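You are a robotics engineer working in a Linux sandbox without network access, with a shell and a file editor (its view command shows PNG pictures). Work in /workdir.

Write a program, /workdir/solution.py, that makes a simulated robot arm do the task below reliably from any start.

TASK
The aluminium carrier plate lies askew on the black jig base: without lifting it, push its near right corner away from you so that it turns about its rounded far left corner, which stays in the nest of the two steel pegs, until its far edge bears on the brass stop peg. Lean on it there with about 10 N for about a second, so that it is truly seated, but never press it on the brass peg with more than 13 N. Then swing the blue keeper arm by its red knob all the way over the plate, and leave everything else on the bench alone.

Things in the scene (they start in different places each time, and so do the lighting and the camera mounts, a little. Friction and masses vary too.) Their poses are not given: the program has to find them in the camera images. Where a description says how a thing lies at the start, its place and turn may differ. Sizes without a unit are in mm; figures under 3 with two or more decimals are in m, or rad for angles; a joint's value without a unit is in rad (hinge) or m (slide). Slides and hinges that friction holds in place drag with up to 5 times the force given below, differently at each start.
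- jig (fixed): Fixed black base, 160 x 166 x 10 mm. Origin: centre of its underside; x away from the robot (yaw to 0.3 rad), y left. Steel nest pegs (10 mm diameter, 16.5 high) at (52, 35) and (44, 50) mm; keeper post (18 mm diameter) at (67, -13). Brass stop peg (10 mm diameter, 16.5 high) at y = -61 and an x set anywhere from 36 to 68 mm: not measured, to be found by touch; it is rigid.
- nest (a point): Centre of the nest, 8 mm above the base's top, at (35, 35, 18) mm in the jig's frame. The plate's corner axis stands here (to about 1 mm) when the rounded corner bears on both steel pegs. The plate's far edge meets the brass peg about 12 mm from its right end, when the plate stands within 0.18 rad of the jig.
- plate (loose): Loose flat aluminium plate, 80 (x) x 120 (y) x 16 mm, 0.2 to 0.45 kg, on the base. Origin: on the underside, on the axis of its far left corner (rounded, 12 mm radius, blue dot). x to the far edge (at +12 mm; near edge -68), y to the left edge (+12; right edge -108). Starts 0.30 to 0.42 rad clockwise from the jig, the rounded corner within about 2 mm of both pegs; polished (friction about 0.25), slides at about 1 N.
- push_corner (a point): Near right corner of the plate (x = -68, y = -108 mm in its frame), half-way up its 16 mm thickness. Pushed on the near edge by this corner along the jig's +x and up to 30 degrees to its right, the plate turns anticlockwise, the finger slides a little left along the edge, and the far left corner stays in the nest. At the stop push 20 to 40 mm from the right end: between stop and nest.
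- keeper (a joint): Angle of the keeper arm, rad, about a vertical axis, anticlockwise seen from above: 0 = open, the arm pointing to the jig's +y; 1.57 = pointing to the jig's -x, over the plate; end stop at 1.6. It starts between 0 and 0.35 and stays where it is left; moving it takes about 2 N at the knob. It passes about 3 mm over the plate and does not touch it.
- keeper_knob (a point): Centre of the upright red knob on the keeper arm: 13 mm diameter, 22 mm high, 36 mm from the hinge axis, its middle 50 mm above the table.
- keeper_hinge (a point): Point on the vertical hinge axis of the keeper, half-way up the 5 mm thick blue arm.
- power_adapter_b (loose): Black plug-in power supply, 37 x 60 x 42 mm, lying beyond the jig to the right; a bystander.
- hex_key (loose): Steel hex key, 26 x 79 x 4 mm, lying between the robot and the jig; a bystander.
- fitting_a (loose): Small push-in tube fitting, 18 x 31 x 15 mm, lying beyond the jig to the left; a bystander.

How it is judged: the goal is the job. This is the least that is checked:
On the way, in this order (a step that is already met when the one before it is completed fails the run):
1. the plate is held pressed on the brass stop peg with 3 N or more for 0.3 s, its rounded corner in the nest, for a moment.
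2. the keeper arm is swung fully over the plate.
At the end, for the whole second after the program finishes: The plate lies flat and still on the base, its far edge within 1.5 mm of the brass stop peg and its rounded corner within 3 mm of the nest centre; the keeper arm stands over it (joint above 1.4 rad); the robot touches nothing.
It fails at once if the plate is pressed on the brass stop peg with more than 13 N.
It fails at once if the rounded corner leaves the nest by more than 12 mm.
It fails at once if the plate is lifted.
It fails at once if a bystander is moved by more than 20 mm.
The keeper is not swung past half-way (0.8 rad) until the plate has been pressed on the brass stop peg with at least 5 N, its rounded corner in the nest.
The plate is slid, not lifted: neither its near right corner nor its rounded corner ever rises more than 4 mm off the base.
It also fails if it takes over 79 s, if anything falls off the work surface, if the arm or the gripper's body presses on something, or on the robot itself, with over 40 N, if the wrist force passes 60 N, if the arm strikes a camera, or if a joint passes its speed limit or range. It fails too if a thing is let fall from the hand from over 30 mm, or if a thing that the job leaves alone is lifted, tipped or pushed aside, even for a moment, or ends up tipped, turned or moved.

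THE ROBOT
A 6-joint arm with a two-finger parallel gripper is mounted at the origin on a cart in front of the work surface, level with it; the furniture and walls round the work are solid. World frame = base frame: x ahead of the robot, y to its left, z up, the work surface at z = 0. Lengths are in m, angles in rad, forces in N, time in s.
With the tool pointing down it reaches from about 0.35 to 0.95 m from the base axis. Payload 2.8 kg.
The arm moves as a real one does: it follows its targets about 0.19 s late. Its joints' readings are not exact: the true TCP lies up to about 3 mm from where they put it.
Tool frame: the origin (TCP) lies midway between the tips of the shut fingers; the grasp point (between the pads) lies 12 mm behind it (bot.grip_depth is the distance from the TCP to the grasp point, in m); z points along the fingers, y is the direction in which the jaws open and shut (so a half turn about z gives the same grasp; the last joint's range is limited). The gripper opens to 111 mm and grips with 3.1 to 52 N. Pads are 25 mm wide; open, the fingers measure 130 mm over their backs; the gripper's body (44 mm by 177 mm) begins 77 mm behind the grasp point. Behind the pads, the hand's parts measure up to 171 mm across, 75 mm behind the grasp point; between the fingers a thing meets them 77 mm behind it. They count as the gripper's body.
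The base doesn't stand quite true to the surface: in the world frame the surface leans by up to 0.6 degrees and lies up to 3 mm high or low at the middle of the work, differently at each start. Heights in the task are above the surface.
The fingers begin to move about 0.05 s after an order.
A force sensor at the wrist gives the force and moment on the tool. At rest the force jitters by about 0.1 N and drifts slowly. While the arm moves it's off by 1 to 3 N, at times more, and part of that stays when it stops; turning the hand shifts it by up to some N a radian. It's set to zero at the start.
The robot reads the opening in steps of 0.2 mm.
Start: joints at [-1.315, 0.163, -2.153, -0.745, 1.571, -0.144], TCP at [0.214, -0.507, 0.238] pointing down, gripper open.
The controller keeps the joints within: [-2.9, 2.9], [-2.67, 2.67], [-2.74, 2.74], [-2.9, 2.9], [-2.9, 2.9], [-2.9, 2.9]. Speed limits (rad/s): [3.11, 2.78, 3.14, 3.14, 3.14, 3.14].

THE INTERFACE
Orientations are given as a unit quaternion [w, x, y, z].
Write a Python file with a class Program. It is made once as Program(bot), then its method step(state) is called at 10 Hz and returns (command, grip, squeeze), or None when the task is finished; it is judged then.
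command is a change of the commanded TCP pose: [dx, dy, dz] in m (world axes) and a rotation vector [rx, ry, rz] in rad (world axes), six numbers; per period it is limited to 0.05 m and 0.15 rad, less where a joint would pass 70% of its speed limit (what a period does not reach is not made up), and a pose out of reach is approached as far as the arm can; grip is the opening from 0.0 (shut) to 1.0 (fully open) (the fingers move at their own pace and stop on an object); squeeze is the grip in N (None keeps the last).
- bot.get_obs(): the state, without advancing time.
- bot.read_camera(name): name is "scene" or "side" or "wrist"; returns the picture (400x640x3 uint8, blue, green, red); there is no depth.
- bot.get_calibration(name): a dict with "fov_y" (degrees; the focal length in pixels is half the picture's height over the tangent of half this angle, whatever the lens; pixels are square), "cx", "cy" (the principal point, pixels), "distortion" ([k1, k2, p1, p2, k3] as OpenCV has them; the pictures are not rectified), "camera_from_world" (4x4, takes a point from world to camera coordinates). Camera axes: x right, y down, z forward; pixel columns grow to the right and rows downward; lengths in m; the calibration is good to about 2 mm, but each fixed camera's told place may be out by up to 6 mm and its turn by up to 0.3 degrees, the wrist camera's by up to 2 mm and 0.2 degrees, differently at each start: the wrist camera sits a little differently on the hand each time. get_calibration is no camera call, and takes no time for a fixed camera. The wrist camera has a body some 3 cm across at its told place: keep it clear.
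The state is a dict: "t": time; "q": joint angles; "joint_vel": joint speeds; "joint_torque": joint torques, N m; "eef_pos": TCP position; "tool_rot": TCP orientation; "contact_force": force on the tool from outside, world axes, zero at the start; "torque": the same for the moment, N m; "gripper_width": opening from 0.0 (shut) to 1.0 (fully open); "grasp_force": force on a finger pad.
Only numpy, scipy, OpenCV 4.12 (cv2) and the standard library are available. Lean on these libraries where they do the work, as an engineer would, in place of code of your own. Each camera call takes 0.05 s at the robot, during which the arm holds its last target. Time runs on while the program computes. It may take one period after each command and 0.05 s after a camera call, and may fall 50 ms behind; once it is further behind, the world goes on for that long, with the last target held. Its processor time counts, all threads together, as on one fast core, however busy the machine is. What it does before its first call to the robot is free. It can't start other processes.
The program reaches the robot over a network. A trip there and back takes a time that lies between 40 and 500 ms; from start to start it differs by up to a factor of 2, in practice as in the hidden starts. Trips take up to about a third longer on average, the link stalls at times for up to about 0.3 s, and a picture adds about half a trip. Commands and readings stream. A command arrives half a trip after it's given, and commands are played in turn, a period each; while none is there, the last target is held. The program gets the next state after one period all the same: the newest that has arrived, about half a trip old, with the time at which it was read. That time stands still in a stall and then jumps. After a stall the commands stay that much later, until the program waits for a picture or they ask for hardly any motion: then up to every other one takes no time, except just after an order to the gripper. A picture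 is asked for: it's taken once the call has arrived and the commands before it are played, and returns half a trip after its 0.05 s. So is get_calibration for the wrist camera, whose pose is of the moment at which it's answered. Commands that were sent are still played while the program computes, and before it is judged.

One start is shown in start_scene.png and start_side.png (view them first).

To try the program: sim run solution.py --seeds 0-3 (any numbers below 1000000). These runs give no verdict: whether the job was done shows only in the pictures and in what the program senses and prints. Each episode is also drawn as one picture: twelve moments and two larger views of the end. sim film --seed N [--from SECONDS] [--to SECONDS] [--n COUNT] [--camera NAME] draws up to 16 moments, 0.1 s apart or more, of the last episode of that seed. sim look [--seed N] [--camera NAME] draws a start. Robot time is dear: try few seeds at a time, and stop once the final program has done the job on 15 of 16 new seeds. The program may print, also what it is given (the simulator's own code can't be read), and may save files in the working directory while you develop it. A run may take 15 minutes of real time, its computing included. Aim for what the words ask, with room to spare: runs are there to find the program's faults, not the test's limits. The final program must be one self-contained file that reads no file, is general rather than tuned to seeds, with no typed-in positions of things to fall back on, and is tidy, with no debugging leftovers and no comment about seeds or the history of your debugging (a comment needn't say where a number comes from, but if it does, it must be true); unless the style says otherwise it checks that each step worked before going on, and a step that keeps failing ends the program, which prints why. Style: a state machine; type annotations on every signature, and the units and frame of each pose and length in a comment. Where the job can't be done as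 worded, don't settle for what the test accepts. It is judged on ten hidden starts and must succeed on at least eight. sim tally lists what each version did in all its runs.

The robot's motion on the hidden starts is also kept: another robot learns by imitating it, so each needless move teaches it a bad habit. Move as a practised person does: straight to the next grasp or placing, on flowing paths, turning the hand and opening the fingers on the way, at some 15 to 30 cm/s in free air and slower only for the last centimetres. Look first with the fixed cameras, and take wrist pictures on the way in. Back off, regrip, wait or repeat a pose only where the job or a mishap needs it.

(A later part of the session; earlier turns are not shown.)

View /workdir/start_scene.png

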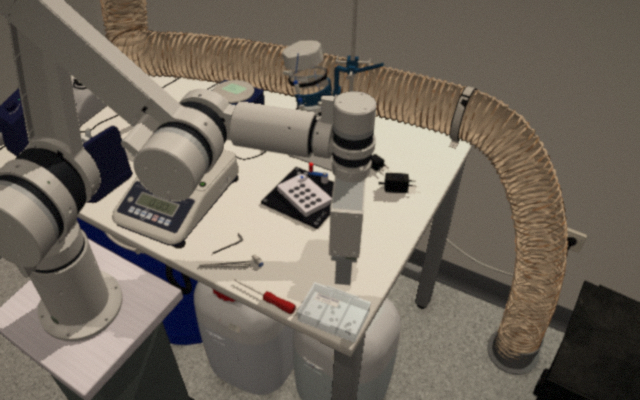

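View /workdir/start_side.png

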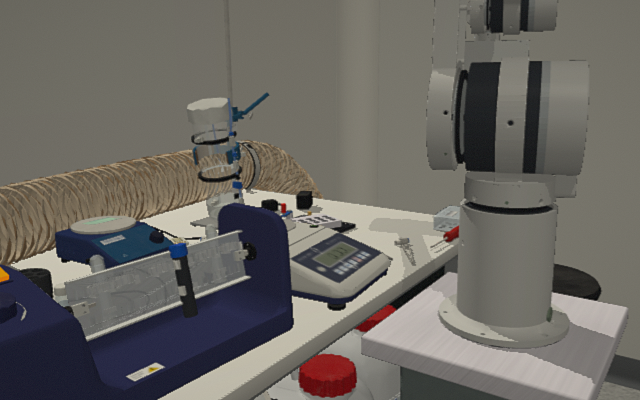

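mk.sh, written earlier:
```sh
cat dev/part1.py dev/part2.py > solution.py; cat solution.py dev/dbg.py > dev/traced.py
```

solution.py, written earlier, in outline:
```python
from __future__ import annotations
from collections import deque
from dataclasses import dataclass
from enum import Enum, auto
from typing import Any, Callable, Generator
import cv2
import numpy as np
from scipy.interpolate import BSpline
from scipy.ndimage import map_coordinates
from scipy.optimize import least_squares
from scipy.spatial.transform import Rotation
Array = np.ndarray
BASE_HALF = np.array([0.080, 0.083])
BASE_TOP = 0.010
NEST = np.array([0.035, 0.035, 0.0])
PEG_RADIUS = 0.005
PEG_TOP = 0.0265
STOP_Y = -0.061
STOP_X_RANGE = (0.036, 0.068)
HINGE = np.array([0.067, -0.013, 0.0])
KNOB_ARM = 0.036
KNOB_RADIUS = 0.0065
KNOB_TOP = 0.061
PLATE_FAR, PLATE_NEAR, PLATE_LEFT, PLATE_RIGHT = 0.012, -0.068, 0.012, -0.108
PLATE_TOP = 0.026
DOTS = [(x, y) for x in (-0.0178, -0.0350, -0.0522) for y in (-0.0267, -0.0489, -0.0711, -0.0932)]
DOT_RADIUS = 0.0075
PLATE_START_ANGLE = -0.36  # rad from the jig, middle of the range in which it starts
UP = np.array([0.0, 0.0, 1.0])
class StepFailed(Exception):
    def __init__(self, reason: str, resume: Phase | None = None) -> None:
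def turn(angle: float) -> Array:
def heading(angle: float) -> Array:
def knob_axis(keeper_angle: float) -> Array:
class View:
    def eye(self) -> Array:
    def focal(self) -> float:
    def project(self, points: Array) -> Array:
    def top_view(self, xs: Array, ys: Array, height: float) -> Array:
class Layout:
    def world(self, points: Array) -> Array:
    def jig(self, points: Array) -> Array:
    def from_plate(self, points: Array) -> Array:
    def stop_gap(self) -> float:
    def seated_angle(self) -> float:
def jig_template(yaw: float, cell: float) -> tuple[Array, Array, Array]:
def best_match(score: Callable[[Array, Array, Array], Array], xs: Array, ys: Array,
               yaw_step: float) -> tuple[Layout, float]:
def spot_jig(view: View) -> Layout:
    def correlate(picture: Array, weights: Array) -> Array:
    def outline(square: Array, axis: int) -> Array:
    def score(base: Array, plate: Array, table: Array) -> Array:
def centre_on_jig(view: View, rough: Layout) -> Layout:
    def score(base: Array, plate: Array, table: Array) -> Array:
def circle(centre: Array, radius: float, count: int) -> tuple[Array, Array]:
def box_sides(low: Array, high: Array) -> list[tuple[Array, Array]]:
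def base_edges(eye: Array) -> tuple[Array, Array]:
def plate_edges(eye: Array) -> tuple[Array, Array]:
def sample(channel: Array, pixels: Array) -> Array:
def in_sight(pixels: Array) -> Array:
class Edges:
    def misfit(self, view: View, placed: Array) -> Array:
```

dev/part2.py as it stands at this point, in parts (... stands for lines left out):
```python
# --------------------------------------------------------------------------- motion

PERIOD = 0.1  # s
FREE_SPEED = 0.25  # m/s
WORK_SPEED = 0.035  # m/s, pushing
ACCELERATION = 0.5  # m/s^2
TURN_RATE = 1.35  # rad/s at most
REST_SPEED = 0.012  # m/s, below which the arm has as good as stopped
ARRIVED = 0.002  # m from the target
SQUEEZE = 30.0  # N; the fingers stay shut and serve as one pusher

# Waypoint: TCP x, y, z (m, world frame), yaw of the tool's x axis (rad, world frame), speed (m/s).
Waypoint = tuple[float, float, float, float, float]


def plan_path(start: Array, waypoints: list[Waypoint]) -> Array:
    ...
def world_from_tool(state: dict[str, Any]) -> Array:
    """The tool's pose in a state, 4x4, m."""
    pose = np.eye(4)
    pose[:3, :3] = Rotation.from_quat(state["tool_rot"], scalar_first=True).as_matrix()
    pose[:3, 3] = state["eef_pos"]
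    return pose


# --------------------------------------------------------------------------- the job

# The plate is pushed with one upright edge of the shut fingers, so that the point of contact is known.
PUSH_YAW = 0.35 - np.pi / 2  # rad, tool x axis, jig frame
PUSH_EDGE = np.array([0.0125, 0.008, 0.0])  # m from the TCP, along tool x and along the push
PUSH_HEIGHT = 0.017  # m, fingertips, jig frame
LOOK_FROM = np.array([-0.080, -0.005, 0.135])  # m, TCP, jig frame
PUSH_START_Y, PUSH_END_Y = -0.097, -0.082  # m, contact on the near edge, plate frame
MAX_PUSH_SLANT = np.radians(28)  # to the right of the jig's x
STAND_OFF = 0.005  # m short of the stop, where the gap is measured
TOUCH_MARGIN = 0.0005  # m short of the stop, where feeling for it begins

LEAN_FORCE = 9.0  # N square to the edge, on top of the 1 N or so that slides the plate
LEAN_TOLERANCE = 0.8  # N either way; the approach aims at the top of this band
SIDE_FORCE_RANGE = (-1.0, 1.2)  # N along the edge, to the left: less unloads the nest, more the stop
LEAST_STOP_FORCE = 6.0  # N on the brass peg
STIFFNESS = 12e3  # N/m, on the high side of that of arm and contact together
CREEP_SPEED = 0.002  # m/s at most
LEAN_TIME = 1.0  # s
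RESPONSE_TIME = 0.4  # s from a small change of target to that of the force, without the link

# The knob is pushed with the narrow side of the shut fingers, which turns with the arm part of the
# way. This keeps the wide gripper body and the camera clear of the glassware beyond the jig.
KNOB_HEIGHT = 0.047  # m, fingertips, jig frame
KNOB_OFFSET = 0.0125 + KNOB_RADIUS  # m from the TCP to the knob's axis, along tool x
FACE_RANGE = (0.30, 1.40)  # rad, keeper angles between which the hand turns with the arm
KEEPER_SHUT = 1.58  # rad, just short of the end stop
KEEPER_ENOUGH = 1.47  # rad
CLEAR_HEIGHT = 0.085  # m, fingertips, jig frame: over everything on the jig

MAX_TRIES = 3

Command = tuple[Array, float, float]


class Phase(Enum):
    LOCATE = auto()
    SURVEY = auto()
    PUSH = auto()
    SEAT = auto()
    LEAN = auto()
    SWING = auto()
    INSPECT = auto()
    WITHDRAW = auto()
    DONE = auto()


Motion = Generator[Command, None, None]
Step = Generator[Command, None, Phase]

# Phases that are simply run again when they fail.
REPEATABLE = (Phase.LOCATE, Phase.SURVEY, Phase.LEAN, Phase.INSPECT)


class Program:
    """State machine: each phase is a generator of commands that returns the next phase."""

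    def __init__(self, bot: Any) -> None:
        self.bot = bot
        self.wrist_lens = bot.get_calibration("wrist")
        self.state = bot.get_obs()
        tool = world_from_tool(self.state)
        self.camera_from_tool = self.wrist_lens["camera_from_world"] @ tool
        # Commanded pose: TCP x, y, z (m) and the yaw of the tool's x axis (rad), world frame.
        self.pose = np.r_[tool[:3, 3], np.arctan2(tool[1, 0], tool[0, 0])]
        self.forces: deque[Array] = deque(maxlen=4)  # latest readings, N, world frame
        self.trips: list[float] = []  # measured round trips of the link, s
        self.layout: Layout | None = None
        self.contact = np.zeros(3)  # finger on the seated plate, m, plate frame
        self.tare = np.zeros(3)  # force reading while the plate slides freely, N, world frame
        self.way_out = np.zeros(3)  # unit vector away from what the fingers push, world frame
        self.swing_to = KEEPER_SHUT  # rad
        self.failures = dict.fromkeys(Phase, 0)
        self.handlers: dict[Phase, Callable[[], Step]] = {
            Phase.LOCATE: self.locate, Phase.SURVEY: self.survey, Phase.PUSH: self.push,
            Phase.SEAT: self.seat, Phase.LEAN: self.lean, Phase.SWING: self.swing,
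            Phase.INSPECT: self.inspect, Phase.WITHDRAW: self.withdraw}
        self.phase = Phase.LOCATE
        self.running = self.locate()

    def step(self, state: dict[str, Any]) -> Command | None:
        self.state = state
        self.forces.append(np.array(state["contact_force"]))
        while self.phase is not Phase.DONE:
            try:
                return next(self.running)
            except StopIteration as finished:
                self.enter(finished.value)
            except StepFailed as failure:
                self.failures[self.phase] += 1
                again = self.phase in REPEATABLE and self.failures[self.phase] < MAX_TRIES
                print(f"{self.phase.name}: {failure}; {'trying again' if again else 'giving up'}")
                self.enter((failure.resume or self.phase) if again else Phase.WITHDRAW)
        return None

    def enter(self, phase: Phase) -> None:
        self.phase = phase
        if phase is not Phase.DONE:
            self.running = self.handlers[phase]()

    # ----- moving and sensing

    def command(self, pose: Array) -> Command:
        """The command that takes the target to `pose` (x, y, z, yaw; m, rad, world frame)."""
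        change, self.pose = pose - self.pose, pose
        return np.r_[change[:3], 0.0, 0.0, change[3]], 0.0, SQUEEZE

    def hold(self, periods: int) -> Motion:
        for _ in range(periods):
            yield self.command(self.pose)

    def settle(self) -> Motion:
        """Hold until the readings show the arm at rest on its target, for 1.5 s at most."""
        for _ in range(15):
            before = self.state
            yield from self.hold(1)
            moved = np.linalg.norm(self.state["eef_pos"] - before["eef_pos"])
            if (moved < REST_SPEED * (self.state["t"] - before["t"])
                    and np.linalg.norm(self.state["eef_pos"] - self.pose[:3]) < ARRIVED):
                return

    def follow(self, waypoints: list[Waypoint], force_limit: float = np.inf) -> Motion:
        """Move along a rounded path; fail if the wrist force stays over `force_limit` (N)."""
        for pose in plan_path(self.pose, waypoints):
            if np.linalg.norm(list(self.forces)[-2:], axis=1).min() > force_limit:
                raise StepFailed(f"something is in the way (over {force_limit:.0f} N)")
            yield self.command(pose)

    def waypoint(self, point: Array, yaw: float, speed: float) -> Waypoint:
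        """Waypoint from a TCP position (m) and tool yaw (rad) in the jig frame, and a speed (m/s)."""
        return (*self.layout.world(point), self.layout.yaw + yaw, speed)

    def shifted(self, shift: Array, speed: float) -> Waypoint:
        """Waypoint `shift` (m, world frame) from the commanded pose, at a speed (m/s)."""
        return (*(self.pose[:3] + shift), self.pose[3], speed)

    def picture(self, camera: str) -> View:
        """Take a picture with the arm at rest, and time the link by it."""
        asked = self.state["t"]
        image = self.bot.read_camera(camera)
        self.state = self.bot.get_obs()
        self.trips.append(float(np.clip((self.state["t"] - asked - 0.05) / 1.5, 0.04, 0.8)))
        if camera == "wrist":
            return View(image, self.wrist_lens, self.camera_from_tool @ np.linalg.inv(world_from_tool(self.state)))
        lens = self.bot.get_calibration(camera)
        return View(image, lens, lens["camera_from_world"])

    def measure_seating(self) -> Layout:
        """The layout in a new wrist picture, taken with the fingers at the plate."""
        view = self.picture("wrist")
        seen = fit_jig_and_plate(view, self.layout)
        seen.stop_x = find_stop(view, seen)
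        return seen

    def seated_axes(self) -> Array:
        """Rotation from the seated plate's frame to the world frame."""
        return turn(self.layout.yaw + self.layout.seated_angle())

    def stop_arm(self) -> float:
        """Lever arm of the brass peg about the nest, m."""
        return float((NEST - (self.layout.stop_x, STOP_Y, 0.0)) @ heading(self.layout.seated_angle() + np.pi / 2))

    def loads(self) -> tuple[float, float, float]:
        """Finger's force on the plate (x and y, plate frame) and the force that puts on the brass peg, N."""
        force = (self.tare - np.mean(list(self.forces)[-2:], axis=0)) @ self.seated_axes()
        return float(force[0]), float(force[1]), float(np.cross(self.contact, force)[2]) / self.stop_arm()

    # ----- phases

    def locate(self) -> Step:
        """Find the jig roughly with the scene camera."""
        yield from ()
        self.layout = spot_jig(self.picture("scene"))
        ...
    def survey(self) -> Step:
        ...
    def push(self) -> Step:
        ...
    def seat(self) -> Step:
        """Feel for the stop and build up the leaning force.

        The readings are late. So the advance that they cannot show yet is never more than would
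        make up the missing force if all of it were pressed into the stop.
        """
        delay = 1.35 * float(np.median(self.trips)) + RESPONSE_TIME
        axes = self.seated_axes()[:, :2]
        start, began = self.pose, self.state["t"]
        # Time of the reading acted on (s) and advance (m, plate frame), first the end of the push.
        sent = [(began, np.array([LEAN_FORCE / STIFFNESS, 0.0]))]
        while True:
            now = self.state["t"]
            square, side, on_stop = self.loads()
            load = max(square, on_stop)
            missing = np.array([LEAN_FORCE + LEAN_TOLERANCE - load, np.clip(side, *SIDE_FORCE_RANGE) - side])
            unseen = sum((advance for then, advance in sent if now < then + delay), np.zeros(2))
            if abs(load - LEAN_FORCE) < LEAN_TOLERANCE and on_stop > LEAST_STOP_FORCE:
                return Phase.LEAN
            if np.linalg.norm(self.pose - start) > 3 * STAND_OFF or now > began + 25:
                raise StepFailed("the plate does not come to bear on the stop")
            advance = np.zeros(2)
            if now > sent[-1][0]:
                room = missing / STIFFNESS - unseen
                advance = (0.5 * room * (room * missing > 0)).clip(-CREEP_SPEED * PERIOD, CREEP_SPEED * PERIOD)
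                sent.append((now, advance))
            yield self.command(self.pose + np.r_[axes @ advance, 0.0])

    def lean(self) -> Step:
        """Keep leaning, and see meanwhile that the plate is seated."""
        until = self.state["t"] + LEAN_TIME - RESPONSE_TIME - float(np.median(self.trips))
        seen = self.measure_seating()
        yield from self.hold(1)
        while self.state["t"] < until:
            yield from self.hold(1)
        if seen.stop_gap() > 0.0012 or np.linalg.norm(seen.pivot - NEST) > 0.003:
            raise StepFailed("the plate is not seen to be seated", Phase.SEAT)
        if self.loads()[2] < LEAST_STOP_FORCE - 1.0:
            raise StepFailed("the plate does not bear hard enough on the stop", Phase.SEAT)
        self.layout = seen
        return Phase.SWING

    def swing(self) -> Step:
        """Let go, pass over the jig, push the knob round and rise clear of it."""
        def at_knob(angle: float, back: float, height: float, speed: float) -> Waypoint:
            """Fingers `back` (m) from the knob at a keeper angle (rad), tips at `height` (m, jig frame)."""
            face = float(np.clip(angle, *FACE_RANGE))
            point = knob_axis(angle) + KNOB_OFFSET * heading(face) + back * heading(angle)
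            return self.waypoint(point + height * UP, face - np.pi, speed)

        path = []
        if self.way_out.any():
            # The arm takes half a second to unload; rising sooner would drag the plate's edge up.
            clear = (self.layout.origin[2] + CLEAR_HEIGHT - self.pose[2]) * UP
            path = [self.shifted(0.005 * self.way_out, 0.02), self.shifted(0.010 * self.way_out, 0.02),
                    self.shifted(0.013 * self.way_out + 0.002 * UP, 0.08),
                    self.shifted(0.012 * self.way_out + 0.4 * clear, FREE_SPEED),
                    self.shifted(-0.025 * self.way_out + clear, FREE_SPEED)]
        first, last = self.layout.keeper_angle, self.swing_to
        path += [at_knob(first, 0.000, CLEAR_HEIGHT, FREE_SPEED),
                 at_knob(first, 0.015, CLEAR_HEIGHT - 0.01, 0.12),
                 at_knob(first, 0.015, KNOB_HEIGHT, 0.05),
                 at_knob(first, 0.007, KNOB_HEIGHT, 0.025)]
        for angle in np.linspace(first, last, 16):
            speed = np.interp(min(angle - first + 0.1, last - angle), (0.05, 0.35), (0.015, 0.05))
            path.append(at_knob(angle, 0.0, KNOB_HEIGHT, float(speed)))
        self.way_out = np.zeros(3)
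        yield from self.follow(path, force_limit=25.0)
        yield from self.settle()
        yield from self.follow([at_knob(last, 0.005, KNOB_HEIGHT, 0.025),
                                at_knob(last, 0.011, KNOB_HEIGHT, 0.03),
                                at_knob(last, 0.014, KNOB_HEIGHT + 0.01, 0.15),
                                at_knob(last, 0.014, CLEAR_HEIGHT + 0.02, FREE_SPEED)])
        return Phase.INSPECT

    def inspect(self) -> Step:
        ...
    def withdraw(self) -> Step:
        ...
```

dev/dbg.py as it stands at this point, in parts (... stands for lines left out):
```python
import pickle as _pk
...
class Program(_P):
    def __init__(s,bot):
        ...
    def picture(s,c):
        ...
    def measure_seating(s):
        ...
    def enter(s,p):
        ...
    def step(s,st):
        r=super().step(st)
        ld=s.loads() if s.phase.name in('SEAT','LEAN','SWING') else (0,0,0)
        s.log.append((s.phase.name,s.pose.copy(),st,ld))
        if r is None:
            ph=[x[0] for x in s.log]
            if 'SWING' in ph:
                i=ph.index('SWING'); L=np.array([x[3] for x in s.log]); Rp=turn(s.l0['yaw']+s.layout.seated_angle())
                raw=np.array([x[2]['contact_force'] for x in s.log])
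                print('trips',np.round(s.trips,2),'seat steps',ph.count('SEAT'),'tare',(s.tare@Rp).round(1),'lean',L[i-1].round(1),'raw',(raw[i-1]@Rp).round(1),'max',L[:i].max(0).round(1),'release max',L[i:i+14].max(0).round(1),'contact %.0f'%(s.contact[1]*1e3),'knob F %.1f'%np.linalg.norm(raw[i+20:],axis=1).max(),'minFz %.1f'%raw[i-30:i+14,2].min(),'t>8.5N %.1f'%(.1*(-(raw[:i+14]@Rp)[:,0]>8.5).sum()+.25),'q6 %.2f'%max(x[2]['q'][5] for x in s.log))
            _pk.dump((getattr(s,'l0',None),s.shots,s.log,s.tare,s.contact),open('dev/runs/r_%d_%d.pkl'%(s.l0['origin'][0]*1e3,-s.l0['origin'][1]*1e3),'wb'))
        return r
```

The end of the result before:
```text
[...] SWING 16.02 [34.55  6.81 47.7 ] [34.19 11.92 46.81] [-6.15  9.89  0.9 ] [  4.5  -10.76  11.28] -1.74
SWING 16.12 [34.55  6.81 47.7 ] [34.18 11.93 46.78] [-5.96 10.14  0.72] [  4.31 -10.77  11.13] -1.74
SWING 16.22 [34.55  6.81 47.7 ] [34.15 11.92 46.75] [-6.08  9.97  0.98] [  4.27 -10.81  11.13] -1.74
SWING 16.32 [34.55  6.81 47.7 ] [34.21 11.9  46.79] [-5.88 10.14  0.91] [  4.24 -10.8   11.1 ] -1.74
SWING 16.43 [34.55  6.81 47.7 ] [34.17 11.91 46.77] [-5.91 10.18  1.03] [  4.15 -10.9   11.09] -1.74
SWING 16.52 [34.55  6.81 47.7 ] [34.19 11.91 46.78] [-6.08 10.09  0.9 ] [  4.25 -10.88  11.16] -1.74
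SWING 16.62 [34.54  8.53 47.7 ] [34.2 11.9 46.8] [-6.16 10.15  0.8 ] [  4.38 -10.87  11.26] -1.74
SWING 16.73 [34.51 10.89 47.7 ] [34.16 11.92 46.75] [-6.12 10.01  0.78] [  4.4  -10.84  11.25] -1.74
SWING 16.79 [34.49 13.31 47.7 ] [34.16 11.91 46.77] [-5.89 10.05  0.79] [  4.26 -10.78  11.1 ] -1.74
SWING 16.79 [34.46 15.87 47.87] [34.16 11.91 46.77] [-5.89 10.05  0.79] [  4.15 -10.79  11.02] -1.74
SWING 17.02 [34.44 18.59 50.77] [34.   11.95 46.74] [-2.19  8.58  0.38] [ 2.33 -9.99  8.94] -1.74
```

```bash
cd /workdir; cat > dev/show2.py <<'E'
import sys,pickle; sys.path.insert(0,'.')
from solution import *
np.set_printoptions(precision=2,suppress=True,linewidth=200)
l0,shots,log,tare,contact=pickle.load(open(sys.argv[1],'rb')); l=Layout(**l0)
t0,t1,k=map(float,sys.argv[2:5]);L=[x for x in log if t0<=x[2]['t']<=t1][::int(k)];q0=L[0][2]['q']
for ph,p,st,ld in L:
    R=world_from_tool(st)[:3,:3]
    print(ph,'%.1f'%st['t'],(st['eef_pos']-p[:3])*1e3,'tilt',R[:2,2]*1e3,'F',st['contact_force'],'dq',(st['q']-q0)*1e3,'tau',st['joint_torque'])
E
python3 dev/show2.py dev/runs/r_441* 6.8 12.2 3;python3 dev/show2.py dev/runs/r_441* 12 33 25; echo; python3 dev/show2.py dev/runs/r_448* 14.9 17.5 3;  python3 dev/show2.py dev/runs/r_448* 19.5 22.5 3
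```

```text
SEAT 6.9 [ 0.01 -0.45  0.6 ] tilt [-0.24  0.06] F [-1.53 -1.25 -0.56] dq [0. 0. 0. 0. 0. 0.] tau [ 16.32 -12.14  19.06  -0.25   0.86   0.7 ]
SEAT 7.2 [-0.54 -0.6   0.6 ] tilt [-0.22  0.07] F [-1.36 -1.31 -0.49] dq [0.03 0.03 0.09 0.06 0.02 0.16] tau [ 16.76 -12.1   19.14  -0.24   0.94   0.7 ]
SEAT 7.5 [-0.46 -0.69  0.6 ] tilt [-0.21  0.07] F [-1.91 -1.52 -0.44] dq [0.34 0.16 0.7  0.53 0.03 0.88] tau [ 16.91 -12.19  19.12  -0.24   1.01   0.69]
SEAT 7.8 [-0.22 -0.57  0.69] tilt [-0.22 -0.22] F [-3.19 -2.06 -0.01] dq [ 1.38  0.19  1.26  0.83 -0.14  1.36] tau [ 17.17 -11.99  19.08  -0.2    1.14   0.67]
SEAT 8.1 [-0.47 -0.66  0.64] tilt [-0.38 -0.05] F [-3.66 -1.39  0.49] dq [ 1.37  0.24  1.5   1.25 -0.18  1.73] tau [ 18.99 -11.82  19.39  -0.24   1.3    0.68]
SEAT 8.4 [-0.37 -0.63  0.6 ] tilt [-0.72 -0.25] F [-8.17 -3.05  1.07] dq [ 1.92  0.41  1.93  1.55 -0.57  2.35] tau [ 19.77 -11.68  19.74  -0.25   1.44   0.62]
SEAT 8.7 [-0.39 -0.66  0.59] tilt [-0.68 -0.23] F [-8.7  -2.68  1.64] dq [ 1.87  0.45  2.    1.57 -0.53  2.6 ] tau [ 20.69 -11.72  20.07  -0.11   1.43   0.63]
SEAT 9.0 [-0.5  -0.68  0.58] tilt [-0.69 -0.23] F [-8.59 -2.64  1.78] dq [ 1.94  0.49  2.04  1.57 -0.53  2.62] tau [ 20.87 -11.71  20.16  -0.08   1.44   0.63]
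SEAT 9.3 [-0.53 -0.74  0.59] tilt [-0.66 -0.26] F [-9.09 -1.95  2.06] dq [ 1.9   0.51  2.14  1.62 -0.53  2.85] tau [ 21.5  -11.74  20.41   0.04   1.44   0.64]
SEAT 9.6 [-0.61 -0.76  0.59] tilt [-0.61 -0.25] F [-9.1  -1.93  2.07] dq [ 1.9   0.53  2.14  1.56 -0.48  2.93] tau [ 21.74 -11.73  20.52   0.1    1.44   0.64]
SEAT 9.9 [-0.66 -0.78  0.6 ] tilt [-0.62 -0.3 ] F [-9.2  -1.59  2.44] dq [ 1.93  0.53  2.15  1.56 -0.52  3.04] tau [ 22.21 -11.76  20.68   0.18   1.44   0.65]
SEAT 10.2 [-0.75 -0.87  0.56] tilt [-0.69 -0.28] F [-9.59 -1.4   2.5 ] dq [ 1.87  0.63  2.28  1.64 -0.56  3.14] tau [ 22.52 -11.76  20.82   0.23   1.44   0.64]
SEAT 10.5 [-0.81 -0.87  0.53] tilt [-0.67 -0.2 ] F [-9.46 -1.13  2.37] dq [ 1.89  0.65  2.24  1.62 -0.5   3.26] tau [ 22.88 -11.76  20.9    0.27   1.44   0.64]
SEAT 10.8 [-0.84 -0.93  0.58] tilt [-0.65 -0.34] F [-9.53 -0.99  2.24] dq [ 1.9   0.6   2.26  1.57 -0.56  3.39] tau [ 23.28 -11.77  20.96   0.3    1.44   0.65]
SEAT 11.1 [-0.9  -0.97  0.57] tilt [-0.62 -0.32] F [-9.63 -1.09  2.34] dq [ 1.93  0.63  2.27  1.56 -0.53  3.51] tau [ 23.6  -11.78  20.98   0.31   1.44   0.64]
SEAT 11.4 [-0.96 -1.03  0.57] tilt [-0.64 -0.26] F [-9.78 -0.95  2.5 ] dq [ 1.86  0.62  2.3   1.65 -0.51  3.7 ] tau [ 24.04 -11.77  21.05   0.34   1.44   0.65]
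SEAT 11.7 [-0.69 -0.93  0.6 ] tilt [-1.09 -0.75] F [-12.76  -3.51   2.44] dq [ 2.4   0.64  2.38  1.57 -1.16  3.93] tau [ 22.7  -11.78  20.93   0.35   1.54   0.6 ]
SEAT 12.0 [-0.67 -0.96  0.62] tilt [-1.07 -0.78] F [-12.79  -3.7    2.42] dq [ 2.33  0.59  2.39  1.59 -1.16  3.88] tau [ 22.18 -11.99  20.5    0.24   1.55   0.57]
SEAT 12.1 [-0.66 -0.9   0.58] tilt [-1.12 -0.68] F [-13.03  -3.46   2.27] dq [0. 0. 0. 0. 0. 0.] tau [ 22.03 -12.05  20.38   0.21   1.55   0.54]
SEAT 14.6 [-0.13 -0.77  0.58] tilt [-1.1  -0.68] F [-12.88  -3.69   2.45] dq [-0.03 -0.02 -0.02 -0.01  0.02  0.04] tau [ 19.54 -12.88  18.63  -0.28   1.55   0.21]
SEAT 17.1 [ 0.4  -0.67  0.6 ] tilt [-1.07 -0.73] F [-12.88  -3.71   2.52] dq [-0.03 -0.02  0.04 -0.01  0.01 -0.03] tau [ 17.02 -13.7   16.87  -0.74   1.55  -0.11]
SEAT 19.6 [ 0.89 -0.54  0.6 ] tilt [-1.11 -0.74] F [-12.76  -3.55   2.37] dq [-0.05 -0.03 -0.01 -0.04 -0.03 -0.04] tau [ 14.39 -14.56  15.06  -1.23   1.55  -0.44]
SEAT 22.1 [ 1.38 -0.42  0.57] tilt [-1.1  -0.71] F [-12.79  -3.41   2.44] dq [-0.1   0.03 -0.   -0.07  0.    0.01] tau [ 11.87 -15.38  13.31  -1.71   1.55  -0.76]
SEAT 24.6 [ 1.94 -0.25  0.58] tilt [-1.14 -0.67] F [-13.03  -3.77   2.44] dq [-0.   -0.02 -0.    0.03 -0.01 -0.67] tau [  9.29 -16.22  11.53  -2.19   1.55  -0.85]
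SEAT 27.1 [ 2.43 -0.12  0.55] tilt [-1.2  -0.67] F [-13.01  -3.86   2.3 ] dq [-0.07  0.01 -0.05 -0.   -0.05 -1.3 ] tau [  6.58 -17.09   9.67  -2.69   1.54  -0.94]
SEAT 29.6 [ 3.05 -0.02  0.58] tilt [-1.14 -0.76] F [-13.08  -4.29   2.42] dq [-0.06  0.01  0.02 -0.05 -0.06 -2.56] tau [  3.7  -18.01   7.7   -3.22   1.55  -0.8 ]
WITHDRAW 32.1 [  7.47   2.96 -23.05] tilt [-0.63  3.27] F [ 0.55  1.14 -1.38] dq [ -3.85 -16.55  -8.76  10.72   2.67 -11.86] tau [-16.68 -71.55  -1.84  -0.13   0.72  -0.72]

SWING 14.9 [ 7.84 11.99 -2.01] tilt [-2.13  7.12] F [ 1.1  12.33  3.93] dq [0. 0. 0. 0. 0. 0.] tau [-22.54 -51.48  -1.97  -8.86  -1.58  -0.72]
SWING 15.2 [ 1.25  7.17 -2.43] tilt [-3.47  7.88] F [-0.39 11.34  2.  ] dq [ -16.89   -1.35  -11.91   -8.93   -0.09 -161.06] tau [-20.6  -52.6   -1.24  -9.39  -1.58  -0.7 ]
SWING 15.5 [-0.21  4.27 -2.53] tilt [-3.84  8.02] F [-1.49 10.71  2.24] dq [ -23.16   -1.42  -12.53   -9.07   -0.2  -177.28] tau [-20.03 -52.58  -0.97  -9.59  -1.58  -0.77]
SWING 15.8 [-0.28  4.17 -2.55] tilt [-3.91  8.09] F [-1.83 10.93  2.14] dq [ -23.41   -1.42  -12.57   -9.     -0.18 -178.2 ] tau [-20.34 -52.58  -0.93  -9.59  -1.58  -0.78]
SWING 16.1 [-0.3   4.2  -2.58] tilt [-3.97  8.15] F [-1.47 10.77  2.27] dq [ -23.39   -1.38  -12.59   -8.99   -0.16 -178.24] tau [-20.35 -52.58  -0.93  -9.59  -1.59  -0.78]
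SWING 16.4 [-0.29  4.16 -2.58] tilt [-3.99  8.06] F [-1.7  10.76  2.2 ] dq [ -23.41   -1.34  -12.55   -9.02   -0.25 -178.23] tau [-20.36 -52.58  -0.92  -9.6   -1.58  -0.77]
SWING 16.7 [-1.38  0.23 -2.56] tilt [-3.95  8.08] F [-1.54 10.93  2.37] dq [ -23.44   -1.38  -12.57   -9.01   -0.2  -178.19] tau [-20.35 -52.58  -0.92  -9.59  -1.58  -0.78]
SWING 17.0 [-3.47 -7.16 -5.68] tilt [-4.05  8.14] F [-1.46 10.68  2.49] dq [ -23.41   -1.32  -12.59   -8.98   -0.2  -178.04] tau [  1.04 -53.26  -3.04 -10.15  -1.58   0.85]
SWING 17.3 [ -1.99  -7.17 -38.32] tilt [-0.19  2.14] F [-1.08 -0.32 -0.48] dq [ -16.47   -5.73  -13.39  -11.74   -3.45 -163.37] tau [ 16.38 -73.56  -5.32  -3.86  -1.05   0.71]
SWING 19.6 [ 3.82 10.7   1.02] tilt [-2.6   1.43] F [-0.44  0.27 -0.05] dq [0. 0. 0. 0. 0. 0.] tau [-19.14 -20.33  16.96  -8.56  -0.67  -0.67]
SWING 19.9 [4.12 8.72 1.59] tilt [ 1.67 -0.95] F [-0.71  0.27 -0.28] dq [-15.84   1.72  -0.    -6.61  -0.01 -14.77] tau [-15.18  -3.95  15.32  -8.5   -0.62  -0.72]
SWING 20.2 [2.03 5.11 1.07] tilt [ 1.37 -0.13] F [-2.99 10.39  8.44] dq [-29.28   2.96  -0.12  -7.3    0.56 -27.42] tau [-20.21  -4.94  15.57  -8.03  -0.63  -0.84]
SWING 20.5 [0.76 2.07 0.76] tilt [2.46 2.96] F [ 1.63 14.43  4.72] dq [-37.08   3.54  -0.13  -7.24   3.79 -35.56] tau [-22.23  -5.97  18.93  -7.    -1.75  -0.81]
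SWING 20.8 [0.77 2.08 0.77] tilt [2.74 3.42] F [ 1.21 15.37  5.27] dq [-37.3    3.51  -0.18  -7.26   4.33 -36.59] tau [-23.32  -5.91  19.28  -6.86  -1.88  -0.83]
SWING 21.1 [0.76 2.03 0.76] tilt [2.73 3.38] F [ 1.26 15.32  5.31] dq [-37.37   3.54  -0.15  -7.28   4.29 -36.67] tau [-23.34  -5.91  19.29  -6.84  -1.87  -0.83]
SWING 21.4 [0.8  2.03 0.78] tilt [2.78 3.33] F [ 1.33 15.44  5.32] dq [-37.33   3.53  -0.09  -7.27   4.27 -36.6 ] tau [-23.34  -5.9   19.29  -6.85  -1.88  -0.82]
SWING 21.7 [0.47 0.34 0.76] tilt [2.7  3.36] F [ 1.25 15.4   5.38] dq [-37.36   3.53  -0.16  -7.26   4.26 -36.65] tau [-23.35  -5.91  19.29  -6.85  -1.88  -0.83]
SWING 22.0 [-0.8  -6.87  0.59] tilt [2.68 3.41] F [ 1.22 15.34  5.18] dq [-37.36   3.48  -0.21  -7.21   4.29 -36.66] tau [-13.65  -6.55  17.39  -7.32  -1.88  -0.18]
SWING 22.3 [ -1.34 -10.94 -22.74] tilt [2.35 2.58] F [0.27 4.25 3.58] dq [-35.87   3.52  -0.11  -7.3    3.4  -28.49] tau [ 13.48 -16.56   8.45  -9.22  -1.88   0.69]
```

```bash
cd /workdir; python3 - <<'E'
s=open('dev/part2.py').read()
def rep(a,b,n=1):
    global s
    assert s.count(a)==n,(a,s.count(a))
    s=s.replace(a,b)
def between(a,b,new):
    global s
    i=s.index(a);j=s.index(b,i); s=s[:i]+new+s[j:]
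between("LEAN_FORCE = ","STIFFNESS =",'''# Forces in N, on top of the 1 N or so that slides the plate. Joint friction makes the force rise in
# jumps of some N that small moves cannot take back, so the approach ends a little short of its aim.
LEAN_AIM, LEAN_ENOUGH, LEAN_MOST = 9.8, 7.8, 12.0  # finger on the plate, square to its edge
STOP_AIM, STOP_ENOUGH, STOP_LEAST = 7.5, 6.0, 5.0  # plate on the brass peg
''')
between("        delay = 1.35","    def lean",'''        delay = 1.35 * self.trip() + RESPONSE_TIME
        forward = np.r_[self.seated_axes()[:, 0], 0.0]
        start, began = self.pose, self.state["t"]
        # Time of the reading acted on (s) and advance (m); the first stands for the end of the push.
        sent = [(began, LEAN_AIM / STIFFNESS)]
        while True:
            now = self.state["t"]
            on_plate, on_stop = self.loads()
            if (on_plate > LEAN_ENOUGH and on_stop > STOP_ENOUGH) or on_plate > LEAN_MOST or on_stop > LEAN_AIM:
                return Phase.LEAN
            if np.linalg.norm(self.pose - start) > 3 * STAND_OFF or now > began + 25:
                raise StepFailed("the plate does not come to bear on the stop")
            advance = 0.0
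            if now > sent[-1][0]:
                missing = max(LEAN_AIM - on_plate, STOP_AIM - on_stop)
                unseen = sum(length for then, length in sent if now < then + delay)
                advance = float(np.clip(0.5 * (missing / STIFFNESS - unseen), 0.0, CREEP_SPEED * PERIOD))
                sent.append((now, advance))
            yield self.command(self.pose + advance * forward)

''')
rep("self.loads()[2] < LEAST_STOP_FORCE - 1.0:","self.loads()[1] < STOP_LEAST:")
rep("RESPONSE_TIME - float(np.median(self.trips))","RESPONSE_TIME - self.trip()")
between("    def loads","    # ----- phases",'''    def loads(self) -> tuple[float, float]:
        """Finger's push square to the plate's edge, and the force that it puts on the brass peg, N."""
        force = (self.tare - np.mean(list(self.forces)[-2:], axis=0)) @ self.seated_axes()
        return float(force[0]), float(np.cross(self.contact, force)[2]) / self.stop_arm()

''')
between("    def settle","    def follow",'''    def trip(self) -> float:
        """Typical round trip of the link, s."""
        return float(np.median(self.trips))

    def settle(self) -> Motion:
        """Hold until the readings show that the arm has come to rest, for 2 s at most."""
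        earliest = self.state["t"] + self.trip() + ARM_LAG
        for _ in range(20):
            before = self.state
            yield from self.hold(1)
            moved = np.linalg.norm(self.state["eef_pos"] - before["eef_pos"])
            if self.state["t"] >= earliest and moved < REST_SPEED * (self.state["t"] - before["t"]):
                return

''')
rep("ARRIVED = 0.002  # m from the target","ARM_LAG = 0.19  # s")
rep("REST_SPEED = 0.012","REST_SPEED = 0.009")
rep('''        yield from self.follow(path, force_limit=25.0)
        yield from self.settle()
''','''        yield from self.follow(path, force_limit=KNOB_FORCE_LIMIT)
        onward = -heading(self.layout.yaw + last)
        for _ in range(MAX_TRIES):
            # A stiff hinge holds the arm back by some mm: make that up, unless the end stop is met.
            yield from self.settle()
            short = float((path[-1][:3] - self.state["eef_pos"]) @ onward)
            if short < 0.0018 or -self.forces[-1] @ onward > END_STOP_FORCE:
                break
            yield from self.follow([self.shifted(min(short, 0.004) * onward, 0.015)], KNOB_FORCE_LIMIT)
''')
rep("KEEPER_SHUT = 1.58","KEEPER_SHUT = 1.59")
rep("KEEPER_ENOUGH = 1.47  # rad","KEEPER_ENOUGH = 1.49  # rad\nEND_STOP_FORCE = 13.0  # N, more than the hinge drags\nKNOB_FORCE_LIMIT = 25.0  # N")
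open('dev/part2.py','w').write(s)
d=open('dev/dbg.py').read().replace("else (0,0,0)","else (0,0)")
open('dev/dbg.py','w').write(d)
E
rm dev/runs/*; sh dev/mk.sh; sim run dev/traced.py --seeds 2,9,15,11,22,25
```

```text
seed 2: ran (20.04 s, 0.45 s of it while the program computed)
  peaks (forces smoothed over 0.04 s; joint_speed as a share of its limit): {'wrist_N': 15.86, 'joint_speed': 0.47}
  printed:
    survey [ 0.4884 -0.2729 -0.0039] yaw -0.252 ang -0.353 stop 55.9 keeper 0.03 [34.5 34.6]
    PUSH t=6.1 gap 8.28 pivot [35.9 35.3] ang -0.053 stop 56.1  dO [0.6 1.3 0.8]
    LEAN t=10.7 gap 0.06 pivot [35.8 35.4] ang 0.030 stop 55.8  dO [0.6 1.3 0.6]
    Done: keeper at 1.53 rad, plate 0.0 mm from the stop, its corner 0.4 mm from the nest
    trips [0.08 0.09 0.09 0.1  0.13] seat steps 35 tare [-0.9 -0.6  0.3] lean [8.4 8.6] raw [-9.3  1.7  4.9] max [8.4 8.6] release max [8.4 8.7] contact -80 knob F 15.6 minFz -1.7 t>8.5N 1.5 q6 2.54
seed 9: ran (17.9 s, 0.35 s of it while the program computed)
  peaks (forces smoothed over 0.04 s; joint_speed as a share of its limit): {'wrist_N': 11.35, 'joint_speed': 0.47}
  printed:
    survey [ 0.4416 -0.4028 -0.003 ] yaw 0.161 ang -0.361 stop 60.1 keeper -0.01 [35.7 34.7]
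    PUSH t=5.5 gap 8.59 pivot [35.9 35.8] ang -0.015 stop 60.1  dO [0.3 1.3 1.1]
    LEAN t=8.7 gap 0.22 pivot [35.9 35.8] ang 0.071 stop 60.0  dO [0.2 1.3 1.1]
    Done: keeper at 1.60 rad, plate 0.2 mm from the stop, its corner 0.8 mm from the nest
    trips [0.08 0.08 0.08 0.08 0.08] seat steps 21 tare [-1.7 -0.5 -0.1] lean [8.  7.4] raw [-9.7  1.1  5.2] max [8.1 7.4] release max [8.3 7.6] contact -77 knob F 11.3 minFz -1.9 t>8.5N 1.2 q6 1.96
seed 15: ran (18.8 s, 0.46 s of it while the program computed)
  peaks (forces smoothed over 0.04 s; joint_speed as a share of its limit): {'wrist_N': 13.16, 'joint_speed': 0.47}
  printed:
    survey [ 0.4485 -0.188  -0.003 ] yaw -0.280 ang -0.325 stop 54.8 keeper 0.28 [34.7 34.7]
    PUSH t=6.3 gap 5.18 pivot [35.7 35.3] ang -0.031 stop 54.9  dO [0.5 0.6 0.7]
    LEAN t=9.6 gap 0.21 pivot [35.7 35.4] ang 0.020 stop 54.8  dO [0.4 0.6 0.5]
    Done: keeper at 1.57 rad, plate 0.2 mm from the stop, its corner 0.2 mm from the nest
    trips [0.11 0.11 0.12 0.14 0.11] seat steps 24 tare [-1.8 -0.8  0.2] lean [8.3 6.5] raw [-10.6  -1.7   4.5] max [8.3 6.5] release max [8.9 7. ] contact -81 knob F 13.6 minFz -1.6 t>8.5N 1.5 q6 2.65
seed 11: ran (17.26 s, 0.41 s of it while the program computed)
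  peaks (forces smoothed over 0.04 s; joint_speed as a share of its limit): {'wrist_N': 11.27, 'joint_speed': 0.48}
  printed:
    survey [ 0.4236 -0.3804 -0.0066] yaw -0.288 ang -0.376 stop 41.6 keeper 0.16 [34.5 35.6]
    PUSH t=4.8 gap 8.03 pivot [35.5 35.7] ang -0.199 stop 41.5  dO [0.9 0.7 1.6]
    LEAN t=8.2 gap 0.21 pivot [35.6 35.6] ang -0.120 stop 41.3  dO [0.8 0.8 1.5]
    Done: keeper at 1.57 rad, plate 0.4 mm from the stop, its corner 0.5 mm from the nest
    trips [0.07 0.07 0.07 0.07 0.07] seat steps 23 tare [-0.8 -0.4  0.2] lean [8.  6.4] raw [-8.8 -1.1  4.3] max [8.1 6.4] release max [8.3 6.7] contact -82 knob F 11.5 minFz -1.8 t>8.5N 1.1 q6 2.38
seed 22: ran (17.25 s, 0.44 s of it while the program computed)
  peaks (forces smoothed over 0.04 s; joint_speed as a share of its limit): {'wrist_N': 10.26, 'joint_speed': 0.47}
  printed:
    survey [ 0.4689 -0.3965 -0.0051] yaw 0.088 ang -0.345 stop 51.7 keeper 0.00 [35.4 34.9]
    PUSH t=5.4 gap 7.14 pivot [35.8 35.8] ang -0.085 stop 51.7  dO [0.1 1.2 1.1]
    LEAN t=8.7 gap 0.22 pivot [35.8 35.7] ang -0.015 stop 51.6  dO [0.  1.3 1. ]
    Done: keeper at 1.61 rad, plate 0.3 mm from the stop, its corner 0.7 mm from the nest
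    trips [0.08 0.09 0.13 0.08 0.09] seat steps 23 tare [-1.1 -0.1  0.1] lean [8.2 6.2] raw [-9.4 -1.   4.3] max [8.3 6.2] release max [8.4 6.4] contact -80 knob F 4.8 minFz -0.9 t>8.5N 1.5 q6 2.07
seed 25: ran (17.66 s, 0.47 s of it while the program computed)
  peaks (forces smoothed over 0.04 s; joint_speed as a share of its limit): {'wrist_N': 12.99, 'joint_speed': 0.47}
  printed:
    survey [ 0.4334 -0.3393 -0.0018] yaw -0.084 ang -0.326 stop 37.2 keeper 0.29 [35.4 35.1]
    PUSH t=5.0 gap 5.13 pivot [35.8 36. ] ang -0.217 stop 37.1  dO [-0.2  0.9  1.5]
    LEAN t=8.5 gap 0.21 pivot [35.9 36. ] ang -0.168 stop 36.9  dO [-0.2  0.9  1.4]
    Done: keeper at 1.62 rad, plate 0.6 mm from the stop, its corner 0.8 mm from the nest
    trips [0.09 0.09 0.1  0.11 0.09] seat steps 26 tare [-1.7 -0.2  0.5] lean [8.2 6.6] raw [-9.8 -0.9  4.9] max [8.2 6.6] release max [8.3 6.7] contact -82 knob F 13.9 minFz -1.4 t>8.5N 1.5 q6 2.25
seed 2 drawn, picture: /workdir/pics/film_24_2.png
seed 9 drawn, picture: /workdir/pics/film_24_9.png
seed 11 drawn, picture: /workdir/pics/film_24_11.png
seed 15 drawn, picture: /workdir/pics/film_24_15.png
seed 22 drawn, picture: /workdir/pics/film_24_22.png
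seed 25 drawn, picture: /workdir/pics/film_24_25.png
6 run
```

```bash
cd /workdir; cat dev/traced.py > dev/slow.py; cat >> dev/slow.py <<'E'
_Q=Program
class Program(_Q):
    buf=[]
    def picture(s,c):
        v=super().picture(c); s.trips[-1]+=.45; s.buf=[]; return v
    def step(s,st):
        s.buf=(s.buf+[st])[-6:]
        return super().step(s.buf[0])
E
sim run dev/slow.py --seeds 6,29; sim film --seed 15 --from 1 --to 18.5 --n 16 --camera scene; sim film --seed 15 --from 10 --to 18 --n 16 --camera wrist
```

```text
seed 6: ran (25.81 s, 0.4 s of it while the program computed)
  peaks (forces smoothed over 0.04 s; joint_speed as a share of its limit): {'wrist_N': 10.23, 'joint_speed': 0.48}
  printed:
    survey [ 0.4575 -0.2465  0.0014] yaw -0.041 ang -0.303 stop 55.6 keeper 0.07 [35.5 34.9]
    PUSH t=7.2 gap 7.39 pivot [36.  35.6] ang -0.047 stop 55.9  dO [0.1 1.3 0.4]
    LEAN t=16.1 gap 0.13 pivot [35.9 35.5] ang 0.028 stop 55.7  dO [0.1 1.3 0.4]
    Done: keeper at 1.63 rad, plate 0.2 mm from the stop, its corner 0.6 mm from the nest
    trips [0.54 0.92 0.88 0.88 0.88] seat steps 80 tare [-0.9 -0.   0.1] lean [7.9 8.6] raw [-8.8  2.7  4.7] max [7.9 8.6] release max [8.2 9. ] contact -82 knob F 5.8 minFz -0.5 t>8.5N 1.5 q6 2.37
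seed 29: ran (27.23 s, 0.4 s of it while the program computed)
  peaks (forces smoothed over 0.04 s; joint_speed as a share of its limit): {'wrist_N': 13.92, 'joint_speed': 0.48}
  printed:
    survey [ 0.4187 -0.309  -0.0009] yaw -0.142 ang -0.326 stop 41.0 keeper 0.22 [34.6 34.9]
    PUSH t=6.4 gap 6.82 pivot [35.4 35.8] ang -0.191 stop 40.9  dO [0.2 1.1 2.1]
    LEAN t=16.0 gap 0.32 pivot [35.5 35.7] ang -0.126 stop 40.6  dO [0.2 1.1 2. ]
    Done: keeper at 1.54 rad, plate 0.6 mm from the stop, its corner 0.6 mm from the nest
    trips [0.57 0.91 0.91 0.92 0.93] seat steps 85 tare [-1.  -0.4 -0.5] lean [8.4 6.9] raw [-10.7  -0.3   4.7] max [8.4 6.9] release max [10.1  8.9] contact -82 knob F 15.3 minFz -0.4 t>8.5N 1.5 q6 2.33
seed 6 drawn, picture: /workdir/pics/film_26_6.png
seed 29 drawn, picture: /workdir/pics/film_26_29.png
2 run
picture: /workdir/pics/part_0_15.png
picture: /workdir/pics/part_1_15.png
```

View /workdir/pics/part_0_15.png

View /workdir/pics/part_1_15.png

```bash
cd /workdir; python3 dev/show.py dev/runs/r_457*.pkl SEAT | awk 'NR%3==0'; python3 - <<'E'
import sys,pickle,glob; sys.path.insert(0,'.')
from solution import *
for f in sorted(glob.glob('dev/runs/*')):
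    l0,shots,log,tare,contact=pickle.load(open(f,'rb')); l=Layout(**l0)
    S=[x for x in log if x[0]=='SWING']; P=np.array([l.jig(x[2]['eef_pos']) for x in S]); k=knob_axis(l.keeper_angle)
    d=np.linalg.norm((P-k)[:,:2],axis=1); i=np.argmax((P[:,0]>70)&(P[:,2]<.063) | (P[:,0]>70)&(P[:,2]<.063)); i=np.argmax((P[:,0]>.06)&(P[:,2]<.064))
    near=(d<.021)&(np.arange(len(P))<i)
    Q=np.array([l.jig(x[2]['eef_pos']) for x in log if x[0]=='PUSH'])
    pl=(Q-l.pivot)@turn(l.plate_angle); j=np.argmax(Q[:,2]<.028)
    e=turn(PUSH_YAW-l.plate_angle)@PUSH_EDGE
    print(f,'over knob z %.0f'%(P[near,2].min()*1e3 if near.any() else 0),'dist at knob top %.0f'%(d[i]*1e3),'| behind plate at its top %.1f'%((PLATE_NEAR-pl[j,0]-e[0])*1e3),'min z %.1f'%(Q[:,2].min()*1e3))
E
```

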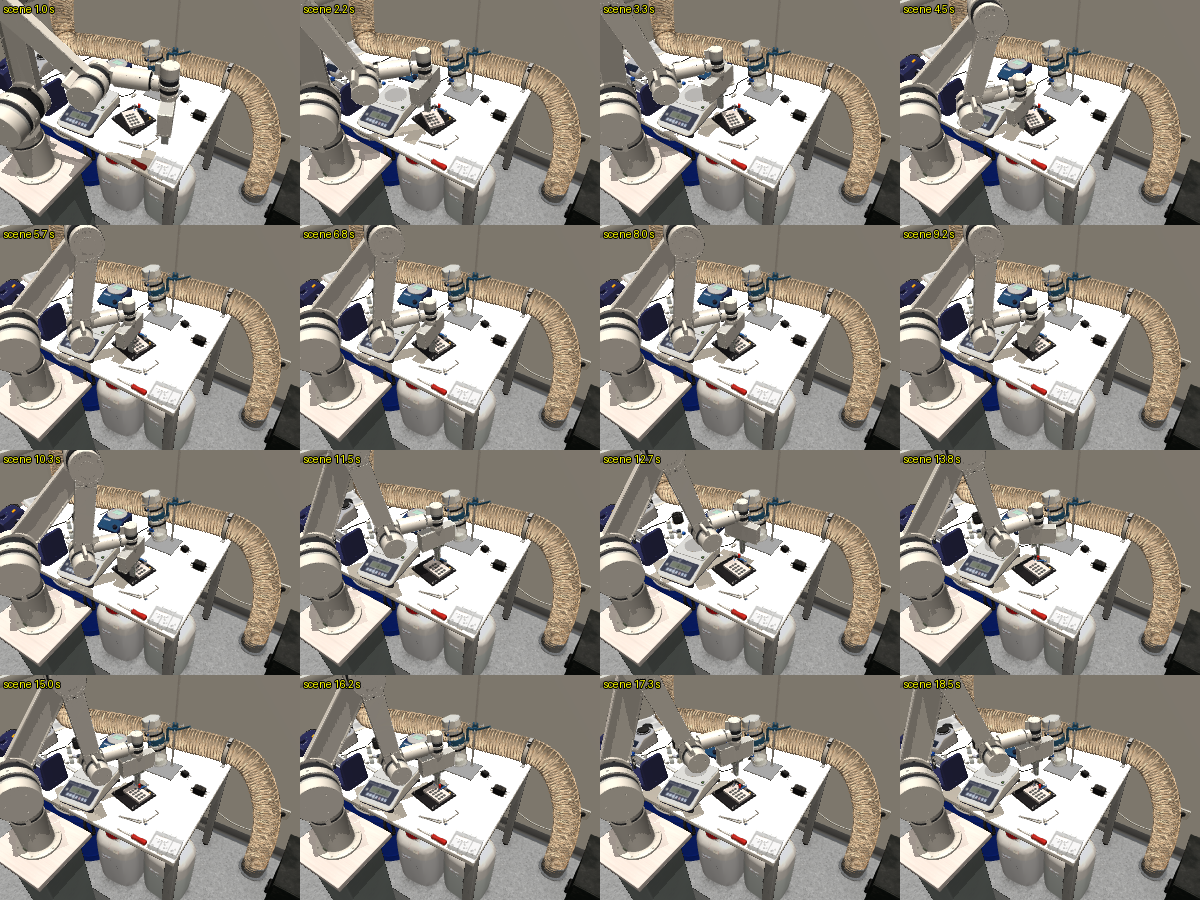

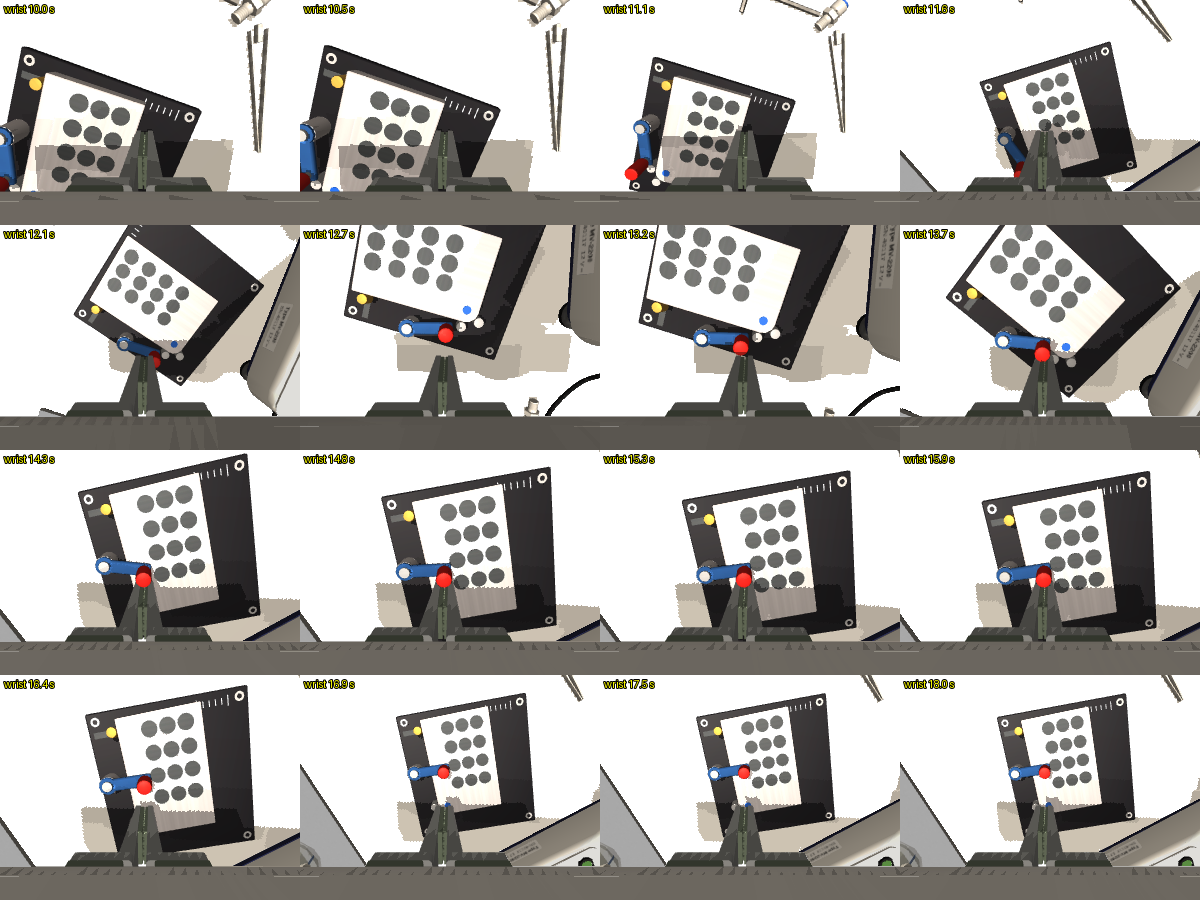

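```text
SEAT 7.62 [-42.63 -38.9   17.  ] [-47.87 -39.47  17.56] [-0.95 -0.08 -0.05] [-0.06 -0.03] -1.22
SEAT 7.92 [-42.62 -38.9   17.  ] [-44.89 -39.29  17.61] [-0.55 -0.25  0.05] [-0.18 -0.27] -1.22
SEAT 8.22 [-42.62 -38.9   17.  ] [-42.68 -39.35  17.66] [-1.05 -0.22  0.13] [ 0.18 -0.03] -1.22
SEAT 8.53 [-42.62 -38.9   17.  ] [-42.54 -39.36  17.63] [-1.22 -0.18  0.09] [0.37 0.25] -1.22
SEAT 8.82 [-42.62 -38.9   17.  ] [-42.55 -39.34  17.59] [-1.21 -0.19  0.15] [0.3  0.14] -1.22
SEAT 9.12 [-42.22 -38.9   17.  ] [-42.55 -39.34  17.6 ] [-1.07 -0.44  0.2 ] [ 0.14 -0.11] -1.22
SEAT 9.43 [-41.88 -38.9   17.  ] [-42.55 -39.36  17.6 ] [-1.14 -0.26  0.24] [0.37 0.08] -1.22
SEAT 9.72 [-41.83 -38.9   17.  ] [-42.57 -39.36  17.59] [-1.24 -0.08  0.42] [0.24 0.12] -1.22
SEAT 10.03 [-41.82 -38.9   17.  ] [-42.12 -39.42  17.53] [-0.9  -0.32  0.15] [0.19 0.02] -1.22
SEAT 10.32 [-41.82 -38.9   17.  ] [-41.73 -39.17  17.56] [-1.59 -0.33  0.34] [0.69 0.34] -1.22
SEAT 10.62 [-41.73 -38.9   17.  ] [-41.67 -39.18  17.59] [-1.17 -0.02  0.59] [0.36 0.28] -1.22
SEAT 10.93 [-41.28 -38.9   17.  ] [-41.67 -39.13  17.56] [-1.42 -0.09  0.7 ] [0.44 0.32] -1.22
SEAT 11.22 [-41.13 -38.9   17.  ] [-41.66 -39.06  17.53] [-1.89 -0.33  0.57] [0.96 0.58] -1.22
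SEAT 11.53 [-41.11 -38.9   17.  ] [-41.53 -39.19  17.61] [-2.48  0.3   0.24] [1.4  1.17] -1.22
SEAT 11.82 [-41.11 -38.9   17.  ] [-41.39 -39.32  17.44] [-4.68  1.36  1.56] [3.51 3.94] -1.22
SEAT 12.12 [-41.11 -38.9   17.  ] [-41.33 -39.37  17.48] [-5.57  1.88  2.28] [4.61 5.26] -1.22
SEAT 12.43 [-41.05 -38.9   17.  ] [-41.36 -39.34  17.39] [-5.62  1.96  2.28] [4.68 5.35] -1.22
SEAT 12.72 [-40.8 -38.9  17. ] [-41.36 -39.34  17.42] [-5.64  1.98  2.25] [4.68 5.38] -1.22
SEAT 13.03 [-40.71 -38.9   17.  ] [-41.35 -39.37  17.43] [-5.61  1.83  2.27] [4.83 5.36] -1.22
SEAT 13.32 [-40.69 -38.9   17.  ] [-41.37 -39.36  17.43] [-5.56  1.74  2.24] [4.76 5.23] -1.22
SEAT 13.62 [-40.68 -38.9   17.  ] [-41.35 -39.35  17.43] [-5.54  1.81  2.38] [4.69 5.27] -1.22
SEAT 13.93 [-40.67 -38.9   17.  ] [-41.35 -39.37  17.43] [-5.71  1.61  2.18] [4.69 5.2 ] -1.22
SEAT 14.22 [-40.5 -38.9  17. ] [-41.32 -39.39  17.44] [-5.39  1.83  2.16] [4.49 5.15] -1.22
SEAT 14.53 [-40.33 -38.9   17.  ] [-41.37 -39.36  17.42] [-5.58  1.87  2.42] [4.62 5.29] -1.22
SEAT 14.82 [-40.28 -38.9   17.  ] [-41.35 -39.38  17.46] [-5.68  1.69  2.17] [4.72 5.29] -1.22
SEAT 15.12 [-40.28 -38.9   17.  ] [-41.24 -39.53  17.29] [-8.17  2.87  4.39] [7.29 8.08] -1.22
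dev/runs/r_418_308.pkl over knob z 88 dist at knob top 30 | behind plate at its top 17.9 min z 15.8
dev/runs/r_423_380.pkl over knob z 87 dist at knob top 30 | behind plate at its top 19.6 min z 17.6
dev/runs/r_433_339.pkl over knob z 83 dist at knob top 28 | behind plate at its top 18.8 min z 17.6
dev/runs/r_441_402.pkl over knob z 89 dist at knob top 29 | behind plate at its top 15.2 min z 17.5
dev/runs/r_448_187.pkl over knob z 87 dist at knob top 30 | behind plate at its top 20.3 min z 16.6
dev/runs/r_457_246.pkl over knob z 88 dist at knob top 30 | behind plate at its top 18.8 min z 15.8
dev/runs/r_468_396.pkl over knob z 89 dist at knob top 29 | behind plate at its top 14.0 min z 17.6
dev/runs/r_488_272.pkl over knob z 87 dist at knob top 30 | behind plate at its top 19.5 min z 17.3
```

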